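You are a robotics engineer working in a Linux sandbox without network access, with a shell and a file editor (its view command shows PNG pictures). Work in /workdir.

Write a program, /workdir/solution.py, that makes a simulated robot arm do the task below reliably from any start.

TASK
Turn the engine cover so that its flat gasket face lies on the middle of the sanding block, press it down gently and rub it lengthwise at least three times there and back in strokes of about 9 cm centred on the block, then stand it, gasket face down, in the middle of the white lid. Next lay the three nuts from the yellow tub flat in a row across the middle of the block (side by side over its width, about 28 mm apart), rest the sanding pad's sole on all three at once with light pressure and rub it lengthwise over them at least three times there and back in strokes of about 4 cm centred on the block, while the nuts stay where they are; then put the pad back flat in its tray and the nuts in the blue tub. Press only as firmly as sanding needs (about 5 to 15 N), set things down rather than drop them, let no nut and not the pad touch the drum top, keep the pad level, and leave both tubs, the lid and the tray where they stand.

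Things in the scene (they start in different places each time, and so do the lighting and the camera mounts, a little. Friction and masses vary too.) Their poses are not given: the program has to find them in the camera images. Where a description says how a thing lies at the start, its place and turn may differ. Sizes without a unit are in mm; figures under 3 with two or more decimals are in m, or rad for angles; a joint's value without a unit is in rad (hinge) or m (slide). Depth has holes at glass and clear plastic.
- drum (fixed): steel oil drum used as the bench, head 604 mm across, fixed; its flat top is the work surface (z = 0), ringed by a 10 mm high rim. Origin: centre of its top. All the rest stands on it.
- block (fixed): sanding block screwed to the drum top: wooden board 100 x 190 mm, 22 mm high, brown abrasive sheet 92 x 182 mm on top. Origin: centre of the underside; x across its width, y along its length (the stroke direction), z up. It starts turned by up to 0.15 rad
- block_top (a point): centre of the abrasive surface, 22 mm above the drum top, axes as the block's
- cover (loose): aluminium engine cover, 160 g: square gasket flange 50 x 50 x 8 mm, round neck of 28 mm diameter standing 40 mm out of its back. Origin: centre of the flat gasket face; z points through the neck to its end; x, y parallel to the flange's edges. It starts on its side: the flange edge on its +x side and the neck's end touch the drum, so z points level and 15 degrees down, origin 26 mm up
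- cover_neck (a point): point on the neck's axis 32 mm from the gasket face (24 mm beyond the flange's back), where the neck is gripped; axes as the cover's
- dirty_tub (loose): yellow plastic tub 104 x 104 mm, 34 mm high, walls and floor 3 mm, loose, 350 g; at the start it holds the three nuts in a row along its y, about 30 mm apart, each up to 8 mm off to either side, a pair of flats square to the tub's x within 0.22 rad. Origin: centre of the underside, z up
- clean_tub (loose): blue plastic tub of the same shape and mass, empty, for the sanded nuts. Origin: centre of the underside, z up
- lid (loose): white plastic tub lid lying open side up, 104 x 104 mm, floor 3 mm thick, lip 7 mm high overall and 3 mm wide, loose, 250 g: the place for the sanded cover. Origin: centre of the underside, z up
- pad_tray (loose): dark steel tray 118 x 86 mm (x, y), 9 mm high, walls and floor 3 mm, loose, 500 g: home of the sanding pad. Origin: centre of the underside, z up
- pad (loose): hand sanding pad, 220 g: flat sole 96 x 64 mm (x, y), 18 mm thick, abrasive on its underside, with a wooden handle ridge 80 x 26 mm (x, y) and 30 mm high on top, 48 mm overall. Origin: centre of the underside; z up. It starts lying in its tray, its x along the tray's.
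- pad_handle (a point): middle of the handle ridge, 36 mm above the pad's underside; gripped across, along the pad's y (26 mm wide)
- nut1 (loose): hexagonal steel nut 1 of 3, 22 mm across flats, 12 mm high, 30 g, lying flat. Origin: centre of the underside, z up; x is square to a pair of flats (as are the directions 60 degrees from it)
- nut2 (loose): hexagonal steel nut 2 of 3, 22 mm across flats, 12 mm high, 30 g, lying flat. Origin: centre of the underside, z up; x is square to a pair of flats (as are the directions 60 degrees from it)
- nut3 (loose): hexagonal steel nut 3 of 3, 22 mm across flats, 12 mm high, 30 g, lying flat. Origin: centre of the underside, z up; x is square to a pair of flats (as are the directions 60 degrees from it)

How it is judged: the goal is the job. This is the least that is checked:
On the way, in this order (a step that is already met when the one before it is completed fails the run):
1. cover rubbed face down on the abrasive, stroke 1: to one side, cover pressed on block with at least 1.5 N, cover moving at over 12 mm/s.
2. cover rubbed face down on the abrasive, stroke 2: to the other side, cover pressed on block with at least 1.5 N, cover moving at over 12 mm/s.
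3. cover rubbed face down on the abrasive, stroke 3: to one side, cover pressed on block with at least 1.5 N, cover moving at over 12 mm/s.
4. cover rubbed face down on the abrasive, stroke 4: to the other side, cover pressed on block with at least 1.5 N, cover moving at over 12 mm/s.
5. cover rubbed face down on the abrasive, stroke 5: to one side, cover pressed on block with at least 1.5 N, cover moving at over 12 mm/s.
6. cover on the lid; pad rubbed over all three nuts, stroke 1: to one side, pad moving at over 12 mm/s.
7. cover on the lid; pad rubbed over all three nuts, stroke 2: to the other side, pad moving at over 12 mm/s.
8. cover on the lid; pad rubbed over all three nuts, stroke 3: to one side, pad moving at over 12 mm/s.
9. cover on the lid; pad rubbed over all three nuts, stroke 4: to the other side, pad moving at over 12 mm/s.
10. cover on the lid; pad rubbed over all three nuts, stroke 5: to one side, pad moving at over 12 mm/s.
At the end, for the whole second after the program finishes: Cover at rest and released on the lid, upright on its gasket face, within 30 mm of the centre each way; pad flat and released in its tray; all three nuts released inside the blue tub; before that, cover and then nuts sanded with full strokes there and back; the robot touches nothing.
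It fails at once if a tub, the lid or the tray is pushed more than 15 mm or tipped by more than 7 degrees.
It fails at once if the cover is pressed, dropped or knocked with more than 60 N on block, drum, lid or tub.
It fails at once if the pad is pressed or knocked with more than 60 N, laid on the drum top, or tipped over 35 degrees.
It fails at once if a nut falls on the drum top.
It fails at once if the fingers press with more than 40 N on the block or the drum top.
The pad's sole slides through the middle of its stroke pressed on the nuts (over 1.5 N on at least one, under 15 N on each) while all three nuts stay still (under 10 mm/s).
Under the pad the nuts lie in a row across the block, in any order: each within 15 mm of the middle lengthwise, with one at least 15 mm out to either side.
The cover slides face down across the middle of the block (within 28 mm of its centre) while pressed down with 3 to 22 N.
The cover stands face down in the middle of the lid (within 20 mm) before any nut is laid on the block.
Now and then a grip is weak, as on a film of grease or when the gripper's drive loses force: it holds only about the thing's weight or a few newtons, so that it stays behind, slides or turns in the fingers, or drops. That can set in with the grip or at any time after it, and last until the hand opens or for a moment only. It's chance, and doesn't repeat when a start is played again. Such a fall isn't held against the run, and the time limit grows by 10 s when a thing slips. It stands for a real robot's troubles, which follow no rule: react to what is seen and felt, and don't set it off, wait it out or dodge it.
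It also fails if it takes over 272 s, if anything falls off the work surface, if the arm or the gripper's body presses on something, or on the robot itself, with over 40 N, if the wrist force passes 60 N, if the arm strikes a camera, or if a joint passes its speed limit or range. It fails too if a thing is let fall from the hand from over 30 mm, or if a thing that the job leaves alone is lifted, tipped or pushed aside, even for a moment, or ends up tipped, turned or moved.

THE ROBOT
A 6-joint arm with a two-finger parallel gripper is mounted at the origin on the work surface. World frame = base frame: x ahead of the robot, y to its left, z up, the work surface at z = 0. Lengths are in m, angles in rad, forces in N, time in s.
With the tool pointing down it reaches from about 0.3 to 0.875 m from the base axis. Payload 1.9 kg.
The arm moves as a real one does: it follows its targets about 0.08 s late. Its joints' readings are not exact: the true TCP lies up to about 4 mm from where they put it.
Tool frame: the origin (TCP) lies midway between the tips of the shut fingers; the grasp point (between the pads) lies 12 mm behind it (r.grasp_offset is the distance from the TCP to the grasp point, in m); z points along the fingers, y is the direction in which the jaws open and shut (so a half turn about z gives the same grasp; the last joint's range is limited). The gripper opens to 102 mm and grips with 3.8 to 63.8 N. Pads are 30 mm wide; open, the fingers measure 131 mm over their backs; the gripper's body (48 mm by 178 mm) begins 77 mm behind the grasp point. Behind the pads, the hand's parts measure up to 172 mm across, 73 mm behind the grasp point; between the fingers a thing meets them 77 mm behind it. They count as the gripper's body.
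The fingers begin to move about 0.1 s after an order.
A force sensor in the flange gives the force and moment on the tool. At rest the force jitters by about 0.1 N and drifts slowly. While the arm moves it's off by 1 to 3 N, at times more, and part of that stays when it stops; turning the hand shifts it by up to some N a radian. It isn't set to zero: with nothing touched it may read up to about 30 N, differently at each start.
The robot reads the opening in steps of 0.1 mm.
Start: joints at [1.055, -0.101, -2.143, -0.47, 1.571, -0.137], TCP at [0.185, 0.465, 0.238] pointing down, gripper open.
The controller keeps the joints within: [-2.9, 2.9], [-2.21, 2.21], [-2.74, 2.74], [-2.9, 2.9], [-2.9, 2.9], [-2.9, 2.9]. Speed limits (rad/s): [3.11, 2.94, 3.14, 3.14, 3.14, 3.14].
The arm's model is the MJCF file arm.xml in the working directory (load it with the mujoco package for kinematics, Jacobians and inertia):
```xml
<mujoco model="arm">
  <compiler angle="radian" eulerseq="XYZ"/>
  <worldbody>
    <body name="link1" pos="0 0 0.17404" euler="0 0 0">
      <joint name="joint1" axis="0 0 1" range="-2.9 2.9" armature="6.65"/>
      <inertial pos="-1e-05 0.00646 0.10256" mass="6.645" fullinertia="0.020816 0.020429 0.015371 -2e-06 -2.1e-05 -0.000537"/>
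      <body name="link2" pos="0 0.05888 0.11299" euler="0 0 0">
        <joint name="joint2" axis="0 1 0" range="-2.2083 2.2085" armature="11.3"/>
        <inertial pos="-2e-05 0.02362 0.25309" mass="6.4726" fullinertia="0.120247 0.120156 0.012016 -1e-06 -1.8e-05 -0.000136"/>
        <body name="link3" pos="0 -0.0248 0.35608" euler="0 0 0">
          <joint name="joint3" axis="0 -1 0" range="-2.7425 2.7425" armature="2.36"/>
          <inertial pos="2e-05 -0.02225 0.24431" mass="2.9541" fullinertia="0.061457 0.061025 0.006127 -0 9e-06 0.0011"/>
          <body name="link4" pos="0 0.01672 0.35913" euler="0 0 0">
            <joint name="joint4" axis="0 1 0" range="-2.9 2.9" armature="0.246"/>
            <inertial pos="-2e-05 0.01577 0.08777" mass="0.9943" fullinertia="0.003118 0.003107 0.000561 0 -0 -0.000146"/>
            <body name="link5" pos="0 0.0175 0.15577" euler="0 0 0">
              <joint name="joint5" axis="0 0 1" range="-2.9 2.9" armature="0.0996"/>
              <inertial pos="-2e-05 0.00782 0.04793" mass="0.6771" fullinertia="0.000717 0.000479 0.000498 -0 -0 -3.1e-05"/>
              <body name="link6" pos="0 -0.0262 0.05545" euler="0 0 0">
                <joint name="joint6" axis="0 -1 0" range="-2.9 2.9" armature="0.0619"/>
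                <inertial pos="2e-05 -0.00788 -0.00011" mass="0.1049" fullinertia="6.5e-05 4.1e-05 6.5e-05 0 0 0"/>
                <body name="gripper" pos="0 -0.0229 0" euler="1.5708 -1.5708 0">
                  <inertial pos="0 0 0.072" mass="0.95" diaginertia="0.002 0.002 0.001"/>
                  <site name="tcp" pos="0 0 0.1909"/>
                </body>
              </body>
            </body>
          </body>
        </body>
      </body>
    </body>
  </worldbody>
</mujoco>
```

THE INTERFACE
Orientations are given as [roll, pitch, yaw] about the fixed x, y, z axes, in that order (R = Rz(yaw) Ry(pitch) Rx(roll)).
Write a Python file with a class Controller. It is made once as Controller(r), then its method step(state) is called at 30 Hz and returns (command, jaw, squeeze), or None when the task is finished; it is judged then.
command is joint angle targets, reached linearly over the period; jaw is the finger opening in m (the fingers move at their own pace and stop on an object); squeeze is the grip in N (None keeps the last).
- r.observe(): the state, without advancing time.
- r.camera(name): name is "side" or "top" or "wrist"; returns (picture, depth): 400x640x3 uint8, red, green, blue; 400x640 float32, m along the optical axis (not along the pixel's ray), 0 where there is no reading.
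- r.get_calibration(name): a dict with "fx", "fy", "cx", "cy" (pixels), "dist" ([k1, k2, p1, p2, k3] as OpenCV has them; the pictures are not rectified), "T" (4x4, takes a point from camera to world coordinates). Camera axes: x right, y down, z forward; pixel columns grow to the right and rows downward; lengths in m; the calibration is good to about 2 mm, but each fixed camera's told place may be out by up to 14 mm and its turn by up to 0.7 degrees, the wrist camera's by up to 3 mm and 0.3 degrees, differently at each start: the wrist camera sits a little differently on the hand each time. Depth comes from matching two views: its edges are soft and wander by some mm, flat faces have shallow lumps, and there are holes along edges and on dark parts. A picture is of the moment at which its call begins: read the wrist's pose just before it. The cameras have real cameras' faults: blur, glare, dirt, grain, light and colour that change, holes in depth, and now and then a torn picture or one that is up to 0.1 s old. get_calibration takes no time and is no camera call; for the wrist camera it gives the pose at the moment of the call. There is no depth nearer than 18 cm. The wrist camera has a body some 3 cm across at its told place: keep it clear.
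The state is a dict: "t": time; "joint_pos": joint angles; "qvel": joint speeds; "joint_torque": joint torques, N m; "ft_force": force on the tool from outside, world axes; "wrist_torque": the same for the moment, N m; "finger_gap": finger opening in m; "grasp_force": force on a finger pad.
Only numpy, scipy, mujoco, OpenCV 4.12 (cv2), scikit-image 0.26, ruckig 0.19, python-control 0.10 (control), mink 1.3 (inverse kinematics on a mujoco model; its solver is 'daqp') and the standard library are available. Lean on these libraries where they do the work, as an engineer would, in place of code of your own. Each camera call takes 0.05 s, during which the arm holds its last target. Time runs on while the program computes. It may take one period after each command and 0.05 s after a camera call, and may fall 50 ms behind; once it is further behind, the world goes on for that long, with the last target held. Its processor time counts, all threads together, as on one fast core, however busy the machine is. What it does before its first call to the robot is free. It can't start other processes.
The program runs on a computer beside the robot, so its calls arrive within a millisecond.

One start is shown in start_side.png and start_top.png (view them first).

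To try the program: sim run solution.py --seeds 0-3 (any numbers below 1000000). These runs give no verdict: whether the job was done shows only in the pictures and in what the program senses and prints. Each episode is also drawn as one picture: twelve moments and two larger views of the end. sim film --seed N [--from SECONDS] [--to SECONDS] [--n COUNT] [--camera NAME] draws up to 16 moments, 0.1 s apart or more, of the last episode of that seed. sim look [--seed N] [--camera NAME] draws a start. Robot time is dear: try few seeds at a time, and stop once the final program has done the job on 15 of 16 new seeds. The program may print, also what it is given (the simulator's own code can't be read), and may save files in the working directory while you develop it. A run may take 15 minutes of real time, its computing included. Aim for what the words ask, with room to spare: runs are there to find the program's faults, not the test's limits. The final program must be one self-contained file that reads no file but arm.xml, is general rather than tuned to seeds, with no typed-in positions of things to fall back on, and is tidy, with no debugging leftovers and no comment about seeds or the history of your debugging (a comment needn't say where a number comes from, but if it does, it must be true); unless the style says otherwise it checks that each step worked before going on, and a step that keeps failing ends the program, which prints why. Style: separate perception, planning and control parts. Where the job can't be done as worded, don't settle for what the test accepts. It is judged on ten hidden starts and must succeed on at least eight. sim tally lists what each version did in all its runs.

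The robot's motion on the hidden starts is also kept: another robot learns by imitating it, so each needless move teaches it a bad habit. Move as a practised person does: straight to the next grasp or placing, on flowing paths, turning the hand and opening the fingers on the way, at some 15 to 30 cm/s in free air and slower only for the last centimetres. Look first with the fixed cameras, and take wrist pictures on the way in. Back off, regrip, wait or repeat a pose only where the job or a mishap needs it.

```bash
cd /workdir; ls -la; cat arm.xml | head -50; sim --help; nproc; python -V
```

View /workdir/start_side.png

View /workdir/start_top.png

```text
total 756
drwxr-xr-x  3 agent agent   4096 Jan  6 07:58 .
drwxr-xr-x 23 root  root    4096 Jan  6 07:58 ..
-rw-r--r--  1 agent agent   2091 Jan  1  1970 arm.xml
drwxr-xr-x  2 agent agent   4096 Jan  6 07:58 pics
-rw-r--r--  1 agent agent 418254 Jan  1  1970 start_side.png
-rw-r--r--  1 agent agent 333998 Jan  1  1970 start_top.png
<mujoco model="arm">
  <compiler angle="radian" eulerseq="XYZ"/>
  <worldbody>
    <body name="link1" pos="0 0 0.17404" euler="0 0 0">
      <joint name="joint1" axis="0 0 1" range="-2.9 2.9" armature="6.65"/>
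      <inertial pos="-1e-05 0.00646 0.10256" mass="6.645" fullinertia="0.020816 0.020429 0.015371 -2e-06 -2.1e-05 -0.000537"/>
      <body name="link2" pos="0 0.05888 0.11299" euler="0 0 0">
        <joint name="joint2" axis="0 1 0" range="-2.2083 2.2085" armature="11.3"/>
        <inertial pos="-2e-05 0.02362 0.25309" mass="6.4726" fullinertia="0.120247 0.120156 0.012016 -1e-06 -1.8e-05 -0.000136"/>
        <body name="link3" pos="0 -0.0248 0.35608" euler="0 0 0">
          <joint name="joint3" axis="0 -1 0" range="-2.7425 2.7425" armature="2.36"/>
          <inertial pos="2e-05 -0.02225 0.24431" mass="2.9541" fullinertia="0.061457 0.061025 0.006127 -0 9e-06 0.0011"/>
          <body name="link4" pos="0 0.01672 0.35913" euler="0 0 0">
            <joint name="joint4" axis="0 1 0" range="-2.9 2.9" armature="0.246"/>
            <inertial pos="-2e-05 0.01577 0.08777" mass="0.9943" fullinertia="0.003118 0.003107 0.000561 0 -0 -0.000146"/>
            <body name="link5" pos="0 0.0175 0.15577" euler="0 0 0">
              <joint name="joint5" axis="0 0 1" range="-2.9 2.9" armature="0.0996"/>
              <inertial pos="-2e-05 0.00782 0.04793" mass="0.6771" fullinertia="0.000717 0.000479 0.000498 -0 -0 -3.1e-05"/>
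              <body name="link6" pos="0 -0.0262 0.05545" euler="0 0 0">
                <joint name="joint6" axis="0 -1 0" range="-2.9 2.9" armature="0.0619"/>
                <inertial pos="2e-05 -0.00788 -0.00011" mass="0.1049" fullinertia="6.5e-05 4.1e-05 6.5e-05 0 0 0"/>
                <body name="gripper" pos="0 -0.0229 0" euler="1.5708 -1.5708 0">
                  <inertial pos="0 0 0.072" mass="0.95" diaginertia="0.002 0.002 0.001"/>
                  <site name="tcp" pos="0 0 0.1909"/>
                </body>
              </body>
            </body>
          </body>
        </body>
      </body>
    </body>
  </worldbody>
</mujoco>usage: sim [-h] {run,look,film,tally} ...

positional arguments:
  {run,look,film,tally}

options:
  -h, --help            show this help message and exit
4
Python 3.13.15
```

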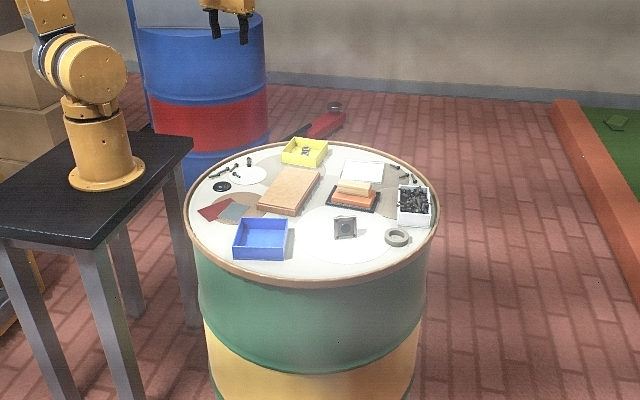

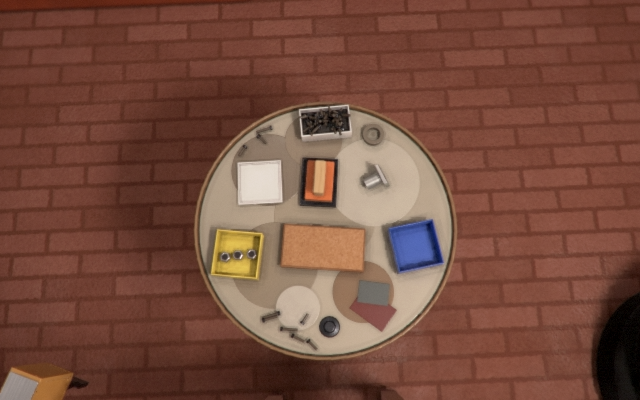

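```bash
cd /workdir; for c in run look film tally; do sim $c --help; done; ls pics; sim tally; for s in 1 2 3 4 5 6; do sim look --seed $s --camera top; done; ls pics
```

```text
usage: sim run [-h] [--seeds SEEDS] [--film] program

positional arguments:
  program

options:
  -h, --help     show this help message and exit
  --seeds SEEDS
  --film
usage: sim look [-h] [--seed SEED] [--camera CAMERA]

options:
  -h, --help       show this help message and exit
  --seed SEED
  --camera CAMERA
usage: sim film [-h] [--seed SEED] [--from START] [--to STOP] [--n N]
                [--camera CAMERA]

options:
  -h, --help       show this help message and exit
  --seed SEED
  --from START
  --to STOP
  --n N
  --camera CAMERA
usage: sim tally [-h] [program]

positional arguments:
  program

options:
  -h, --help  show this help message and exit
no runs yet
picture: /workdir/pics/look_1.png
picture: /workdir/pics/look_2.png
picture: /workdir/pics/look_3.png
picture: /workdir/pics/look_4.png
picture: /workdir/pics/look_5.png
picture: /workdir/pics/look_6.png
look_1.png
look_2.png
look_3.png
look_4.png
look_5.png
look_6.png
```

```bash
cd /workdir; python -c "
import cv2,numpy as np
ims=[cv2.imread(f'pics/look_{i}.png') for i in range(1,7)]
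print(ims[0].shape)
ims=[cv2.resize(i[60:400,150:490],None,fx=1.8,fy=1.8,interpolation=cv2.INTER_CUBIC) for i in ims]
cv2.imwrite('m.png',np.vstack([np.hstack(ims[:3]),np.hstack(ims[3:])]))"; sim look --seed 1 --camera wrist
```

View /workdir/m.png

View /workdir/pics/look_1.png

```text
(400, 640, 3)
picture: /workdir/pics/look_7.png
```

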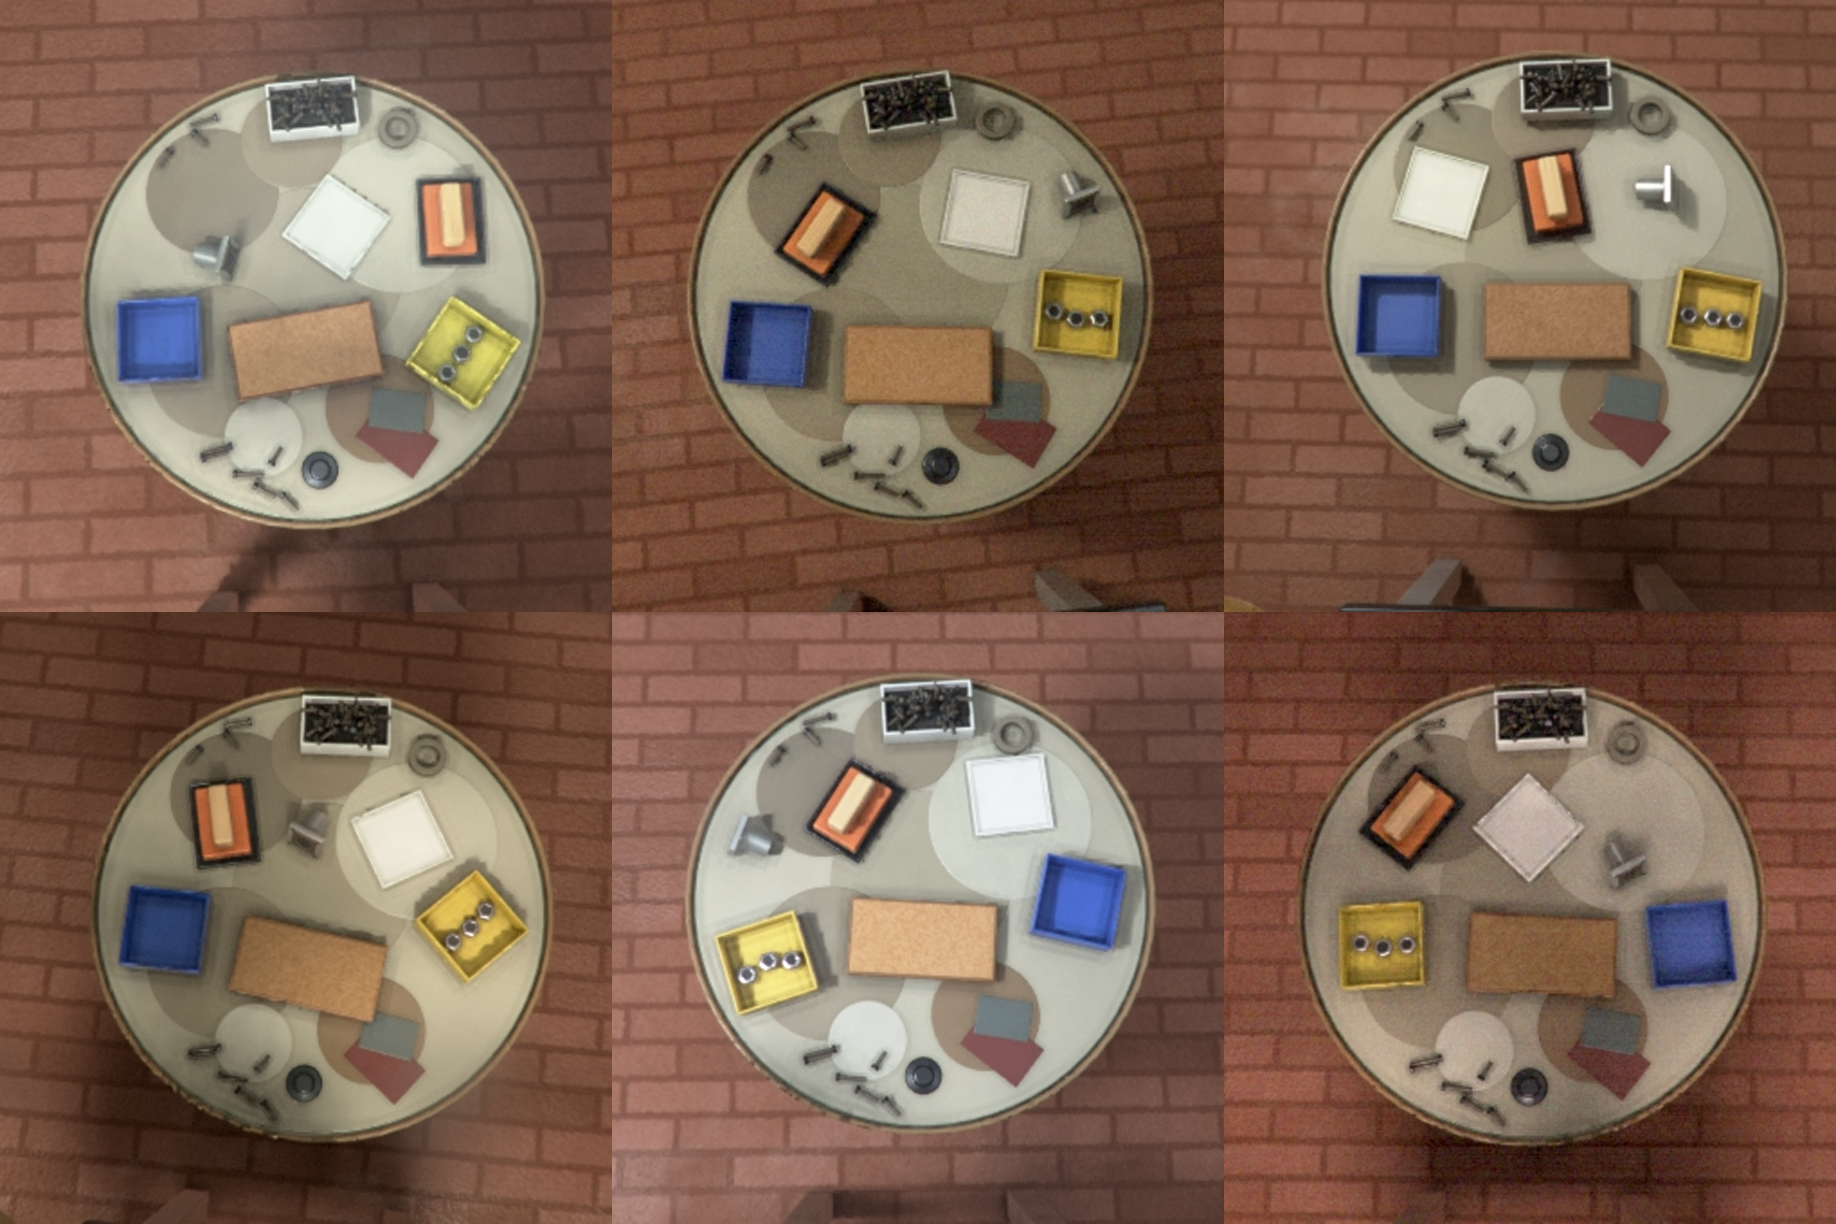

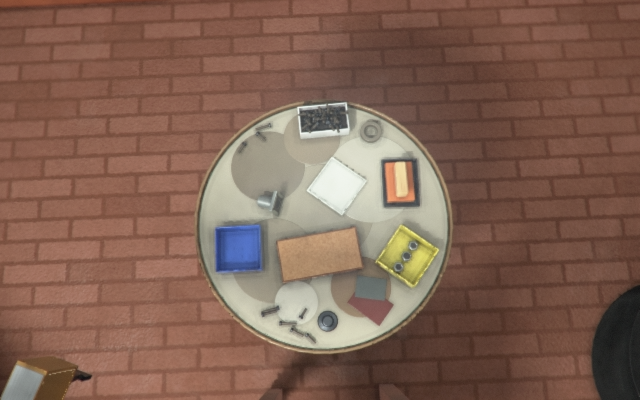

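```bash
cd /workdir; mkdir -p data; cat > probe.py <<'E'
import numpy as np, mujoco, pickle, time, os
from scipy.spatial.transform import Rotation as Rot
m=mujoco.MjModel.from_xml_path('arm.xml'); d=mujoco.MjData(m)
def fk(q):
    d.qpos[:]=q; mujoco.mj_kinematics(m,d); mujoco.mj_comPos(m,d)
    return d.site_xpos[0].copy(), d.site_xmat[0].reshape(3,3).copy()
def ik(p,R,q):
    q=q.copy()
    for i in range(50):
        pp,RR=fk(q); e=np.r_[p-pp,Rot.from_matrix(R@RR.T).as_rotvec()]
        J=np.zeros((6,6)); mujoco.mj_jacSite(m,d,J[:3],J[3:],0)
        dq=np.linalg.solve(J.T@J+1e-5*np.eye(6),J.T@e); q+=dq*min(1,.3/np.abs(dq).max())
    return q
class Controller:
    def __init__(s,r):
        s.r=r; s.g=s.run(); s.log=[]; s.shots=[]
    def shot(s,n):
        st=s.r.observe(); c=s.r.get_calibration(n); im,de=s.r.camera(n)
        s.shots.append(dict(n=n,st=st,c=c,im=im,de=de))
    def run(s):
        r=s.r
        q=np.array(r.observe()['joint_pos']); p,R=fk(q); print(p,R,r.grasp_offset, r.observe())
        for n in ['top','top','top','side','side','wrist']: s.shot(n)
        for n in ['top','side','wrist']: print(n,r.get_calibration(n))
        T=np.array(r.get_calibration('wrist')['T']); print('cam in tool',R.T@(T[:3,3]-p),R.T@T[:3,:3])
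        for tgt in [(0.52,0.18,0.16),(0.62,0.1,0.16),(0.62,-0.1,0.16),(0.52,-0.18,0.16)]:
            q1=ik(np.array(tgt),R,q); N=45
            for i in range(N+8):
                u=min(1,(i+1)/N); u=u**3*(10-15*u+6*u*u)
                yield q+(q1-q)*u,0.1,None
            q=q1; s.shot('wrist')
        s.shot('top'); s.shot('side')
        k=int(abs(s.shots[0]['c']['T'][0][3])*1e6)
        pickle.dump((s.shots,s.log),open(f'data/probe_{k}.pkl','wb')); print('saved',k)
    def step(s,st):
        s.log.append(st)
        return next(s.g,None)
E
sim run probe.py --seeds 1-4; ls data pics
```

```text
seed 1: ran (8.97 s)
  peaks (forces smoothed over 0.04 s; joint_speed as a share of its limit): {'wrist_N': 1.31, 'joint_speed': 0.34}
  printed:
    [0.18479672 0.46440599 0.23830185] [[ 3.69808382e-01  9.29107966e-01 -3.85594947e-04]
     [ 9.29107739e-01 -3.69808565e-01 -6.58778205e-04]
     [-7.54672392e-04 -1.14637548e-04 -9.99999709e-01]] 0.0115 {'t': 0.0, 'joint_pos': array([ 1.05500174, -0.1012786 , -2.14262907, -0.46979138,  1.57080319,
           -0.13699533]), 'qvel': array([-3.13705854e-04,  3.44317992e-04, -1.22125019e-03, -3.02870144e-05,
            1.84815702e-03,  1.38749685e-03]), 'joint_torque': array([  0.05003021, -18.4541988 ,  21.19187359,  -4.54783685,
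             0.04261444,   0.04514786]), 'ft_force': array([ 1.38301816, -9.40018635, -4.1883948 ]), 'wrist_torque': array([-0.0919128 ,  0.04360706, -0.11167999]), 'grasp_force': 0.0, 'finger_gap': 0.10196999999999999}
    top {'fx': 512.1111111111111, 'fy': 512.1111111111111, 'cx': 324.9444444444444, 'cy': 211.94444444444443, 'dist': array([-0.0057,  0.    ,  0.    ,  0.    ,  0.    ]), 'T': array([[-0.04065253, -0.9777282 ,  0.20590031,  0.30788325],
           [-0.99906634,  0.04279155,  0.00594429,  0.00623752],
           [-0.0146227 , -0.20546642, -0.97855492,  1.19217348],
           [ 0.        ,  0.        ,  0.        ,  1.        ]])}
    side {'fx': 485.0, 'fy': 485.0, 'cx': 310.5, 'cy': 179.0, 'dist': array([ 0.16, -0.22,  0.  ,  0.  ,  0.  ]), 'T': array([[ 0.98238409,  0.07010815, -0.17322343,  0.75720825],
           [ 0.18485356, -0.50047893,  0.84578366, -0.96708923],
           [-0.02739835, -0.86290538, -0.50462227,  0.62678907],
           [ 0.        ,  0.        ,  0.        ,  1.        ]])}
    wrist {'fx': 353.42, 'fy': 354.78, 'cx': 319.5, 'cy': 199.5, 'dist': array([-0.19975,  0.02   ,  0.     ,  0.     ,  0.     ]), 'T': array([[ 9.29256701e-01, -3.59547961e-01, -8.48955112e-02,
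             1.89170562e-01],
           [-3.69434264e-01, -9.04732881e-01, -2.12077202e-01,
             5.32779147e-01],
           [-5.55834702e-04,  2.28437472e-01, -9.73558428e-01,
             4.07851309e-01],
           [ 0.00000000e+00,  0.00000000e+00,  0.00000000e+00,
             1.00000000e+00]])}
    cam in tool [ 0.06501556 -0.02124064 -0.16959614] [[ 4.03102272e-04 -9.73730566e-01 -2.27702924e-01]
     [ 9.99999822e-01  4.92905660e-04 -3.37523587e-04]
     [ 4.40893093e-04 -2.27702747e-01  9.73730591e-01]]
    saved 307883
seed 2: ran (8.97 s)
  peaks (forces smoothed over 0.04 s; joint_speed as a share of its limit): {'wrist_N': 1.31, 'joint_speed': 0.34}
  printed:
    [0.1847932  0.46440744 0.23830309] [[ 3.69803682e-01  9.29109839e-01 -3.78130401e-04]
     [ 9.29109607e-01 -3.69803861e-01 -6.66144866e-04]
     [-7.58755832e-04 -1.04981764e-04 -9.99999707e-01]] 0.0115 {'t': 0.0, 'joint_pos': array([ 1.05501426, -0.10127828, -2.14262309, -0.469783  ,  1.57079307,
           -0.13698787]), 'qvel': array([-0.0005266 , -0.0007216 ,  0.00132229,  0.00065674,  0.00102092,
           -0.00135749]), 'joint_torque': array([ 3.96937171e-02, -1.84969230e+01,  2.11659906e+01, -4.55600106e+00,
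           -6.54734583e-03, -3.49014533e-02]), 'ft_force': array([ -0.387705  ,  -3.45298163, -13.96671211]), 'wrist_torque': array([ 0.12685482,  0.18793015, -0.04842831]), 'grasp_force': 0.0, 'finger_gap': 0.10196999999999999}
    top {'fx': 512.1111111111111, 'fy': 512.1111111111111, 'cx': 324.9444444444444, 'cy': 211.94444444444443, 'dist': array([-0.0057,  0.    ,  0.    ,  0.    ,  0.    ]), 'T': array([[-1.10850321e-01, -9.72548757e-01,  2.04599904e-01,
             3.26325786e-01],
           [-9.93837112e-01,  1.08477869e-01, -2.28110885e-02,
             1.93669761e-02],
           [-9.66581110e-06, -2.05867594e-01, -9.78579855e-01,
             1.20642087e+00],
           [ 0.00000000e+00,  0.00000000e+00,  0.00000000e+00,
             1.00000000e+00]])}
    side {'fx': 485.0, 'fy': 485.0, 'cx': 310.5, 'cy': 179.0, 'dist': array([ 0.16, -0.22,  0.  ,  0.  ,  0.  ]), 'T': array([[ 0.97978144,  0.11962146, -0.16037154,  0.75569491],
           [ 0.1992833 , -0.51245128,  0.83527232, -0.9582296 ],
           [ 0.0177339 , -0.85034369, -0.52592881,  0.64996067],
           [ 0.        ,  0.        ,  0.        ,  1.        ]])}
    wrist {'fx': 353.42, 'fy': 354.78, 'cx': 319.5, 'cy': 199.5, 'dist': array([-0.19975,  0.02   ,  0.     ,  0.     ,  0.     ]), 'T': array([[ 9.29256701e-01, -3.59547961e-01, -8.48955112e-02,
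             1.89166897e-01],
           [-3.69434264e-01, -9.04732881e-01, -2.12077202e-01,
             5.32777596e-01],
           [-5.55834702e-04,  2.28437472e-01, -9.73558428e-01,
             4.07852785e-01],
           [ 0.00000000e+00,  0.00000000e+00,  0.00000000e+00,
             1.00000000e+00]])}
    cam in tool [ 0.06501213 -0.02123771 -0.16959684] [[ 3.98047887e-04 -9.73731499e-01 -2.27698945e-01]
     [ 9.99999819e-01  4.90181776e-04 -3.48080755e-04]
     [ 4.50551068e-04 -2.27698766e-01  9.73731518e-01]]
    saved 326325
seed 3: ran (8.97 s)
  peaks (forces smoothed over 0.04 s; joint_speed as a share of its limit): {'wrist_N': 1.32, 'joint_speed': 0.34}
  printed:
    /workdir/probe.py:12: RuntimeWarning: divide by zero encountered in scalar divide
      dq=np.linalg.solve(J.T@J+1e-5*np.eye(6),J.T@e); q+=dq*min(1,.3/np.abs(dq).max())
    [0.18479099 0.46440548 0.23829921] [[ 3.69800577e-01  9.29111066e-01 -4.01059421e-04]
     [ 9.29110840e-01 -3.69800772e-01 -6.60683182e-04]
     [-7.62160139e-04 -1.28307634e-04 -9.99999701e-01]] 0.0115 {'t': 0.0, 'joint_pos': array([ 1.05500524, -0.10127996, -2.14263238, -0.46978405,  1.57081571,
           -0.13700023]), 'qvel': array([-0.00080776,  0.00089637,  0.00042346,  0.00099659, -0.00035081,
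           -0.00095657]), 'joint_torque': array([-8.72983923e-04, -1.85687038e+01,  2.11550712e+01, -4.50162393e+00,
            1.63245212e-02, -6.93848661e-03]), 'ft_force': array([4.62415491, 0.09434284, 0.6524269 ]), 'wrist_torque': array([-0.00276299, -0.06076506, -0.02482199]), 'grasp_force': 0.0, 'finger_gap': 0.10196999999999999}
    top {'fx': 512.1111111111111, 'fy': 512.1111111111111, 'cx': 324.9444444444444, 'cy': 211.94444444444443, 'dist': array([-0.0057,  0.    ,  0.    ,  0.    ,  0.    ]), 'T': array([[ 0.02338914, -0.98493783,  0.17131965,  0.33842463],
           [-0.99972477, -0.02272998,  0.00580834,  0.00306676],
           [-0.00182676, -0.17140835, -0.98519838,  1.20564354],
           [ 0.        ,  0.        ,  0.        ,  1.        ]])}
    side {'fx': 485.0, 'fy': 485.0, 'cx': 310.5, 'cy': 179.0, 'dist': array([ 0.16, -0.22,  0.  ,  0.  ,  0.  ]), 'T': array([[ 0.97982422,  0.10799538, -0.16817105,  0.73678619],
           [ 0.19966928, -0.49207383,  0.84734617, -0.94906323],
           [ 0.0087569 , -0.86382889, -0.50370921,  0.61587837],
           [ 0.        ,  0.        ,  0.        ,  1.        ]])}
    wrist {'fx': 353.42, 'fy': 354.78, 'cx': 319.5, 'cy': 199.5, 'dist': array([-0.19975,  0.02   ,  0.     ,  0.     ,  0.     ]), 'T': array([[ 9.29256701e-01, -3.59547961e-01, -8.48955112e-02,
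             1.89172484e-01],
           [-3.69434264e-01, -9.04732881e-01, -2.12077202e-01,
             5.32778202e-01],
           [-5.55834702e-04,  2.28437472e-01, -9.73558428e-01,
             4.07850960e-01],
           [ 0.00000000e+00,  0.00000000e+00,  0.00000000e+00,
             1.00000000e+00]])}
    cam in tool [ 0.06501689 -0.02123514 -0.16959863] [[ 3.94708268e-04 -9.73732276e-01 -2.27695629e-01]
     [ 9.99999831e-01  4.81617771e-04 -3.26130840e-04]
     [ 4.27226387e-04 -2.27695462e-01  9.73732301e-01]]
    saved 338424
seed 4: ran (8.97 s)
  peaks (forces smoothed over 0.04 s; joint_speed as a share of its limit): {'wrist_N': 1.31, 'joint_speed': 0.34}
  printed:
    [0.1847942  0.46440469 0.23830031] [[ 3.69801200e-01  9.29110821e-01 -3.93113492e-04]
     [ 9.29110589e-01 -3.69801390e-01 -6.68109200e-04]
     [-7.66121403e-04 -1.18178324e-04 -9.99999700e-01]] 0.0115 {'t': 0.0, 'joint_pos': array([ 1.05500394, -0.10127821, -2.14262571, -0.4697766 ,  1.57080513,
           -0.13700086]), 'qvel': array([-0.00017342,  0.00044764, -0.00024898, -0.00072129, -0.00080153,
            0.00030396]), 'joint_torque': array([  0.03124095, -18.53452945,  21.15485413,  -4.53678021,
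            -0.04989353,  -0.02651097]), 'ft_force': array([-11.6365582 ,  -1.07599433,  -3.46083074]), 'wrist_torque': array([ 0.00752624,  0.36100798, -0.12027918]), 'grasp_force': 0.0, 'finger_gap': 0.10196999999999999}
    top {'fx': 512.1111111111111, 'fy': 512.1111111111111, 'cx': 324.9444444444444, 'cy': 211.94444444444443, 'dist': array([-0.0057,  0.    ,  0.    ,  0.    ,  0.    ]), 'T': array([[ 0.08502073, -0.97478042,  0.20633616,  0.31057989],
           [-0.99637672, -0.08363807,  0.01543073, -0.00802688],
           [ 0.00221599, -0.20690048, -0.97835948,  1.19206582],
           [ 0.        ,  0.        ,  0.        ,  1.        ]])}
    side {'fx': 485.0, 'fy': 485.0, 'cx': 310.5, 'cy': 179.0, 'dist': array([ 0.16, -0.22,  0.  ,  0.  ,  0.  ]), 'T': array([[ 9.69953178e-01,  1.19797107e-01, -2.11753362e-01,
             7.72471805e-01],
           [ 2.43289666e-01, -4.81128894e-01,  8.42214418e-01,
            -9.96986769e-01],
           [-9.85809714e-04, -8.68425956e-01, -4.95817898e-01,
             6.41555141e-01],
           [ 0.00000000e+00,  0.00000000e+00,  0.00000000e+00,
             1.00000000e+00]])}
    wrist {'fx': 353.42, 'fy': 354.78, 'cx': 319.5, 'cy': 199.5, 'dist': array([-0.19975,  0.02   ,  0.     ,  0.     ,  0.     ]), 'T': array([[ 9.29256701e-01, -3.59547961e-01, -8.48955112e-02,
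             1.89170009e-01],
           [-3.69434264e-01, -9.04732881e-01, -2.12077202e-01,
             5.32780024e-01],
           [-5.55834702e-04,  2.28437472e-01, -9.73558428e-01,
             4.07851266e-01],
           [ 0.00000000e+00,  0.00000000e+00,  0.00000000e+00,
             1.00000000e+00]])}
    cam in tool [ 0.06501653 -0.02123972 -0.1695983 ] [[ 3.95382217e-04 -9.73733177e-01 -2.27691772e-01]
     [ 9.99999826e-01  4.84578612e-04 -3.35840520e-04]
     [ 4.37353619e-04 -2.27691600e-01  9.73733200e-01]]
    saved 310579
seed 1 drawn, picture: /workdir/pics/film_4_1.png
seed 2 drawn, picture: /workdir/pics/film_4_2.png
seed 3 drawn, picture: /workdir/pics/film_4_3.png
seed 4 drawn, picture: /workdir/pics/film_4_4.png
4 run
data:
probe_307883.pkl
probe_310579.pkl
probe_326325.pkl
probe_338424.pkl

pics:
film_4_1.png
film_4_2.png
film_4_3.png
film_4_4.png
look_1.png
look_2.png
look_3.png
look_4.png
look_5.png
look_6.png
look_7.png
```

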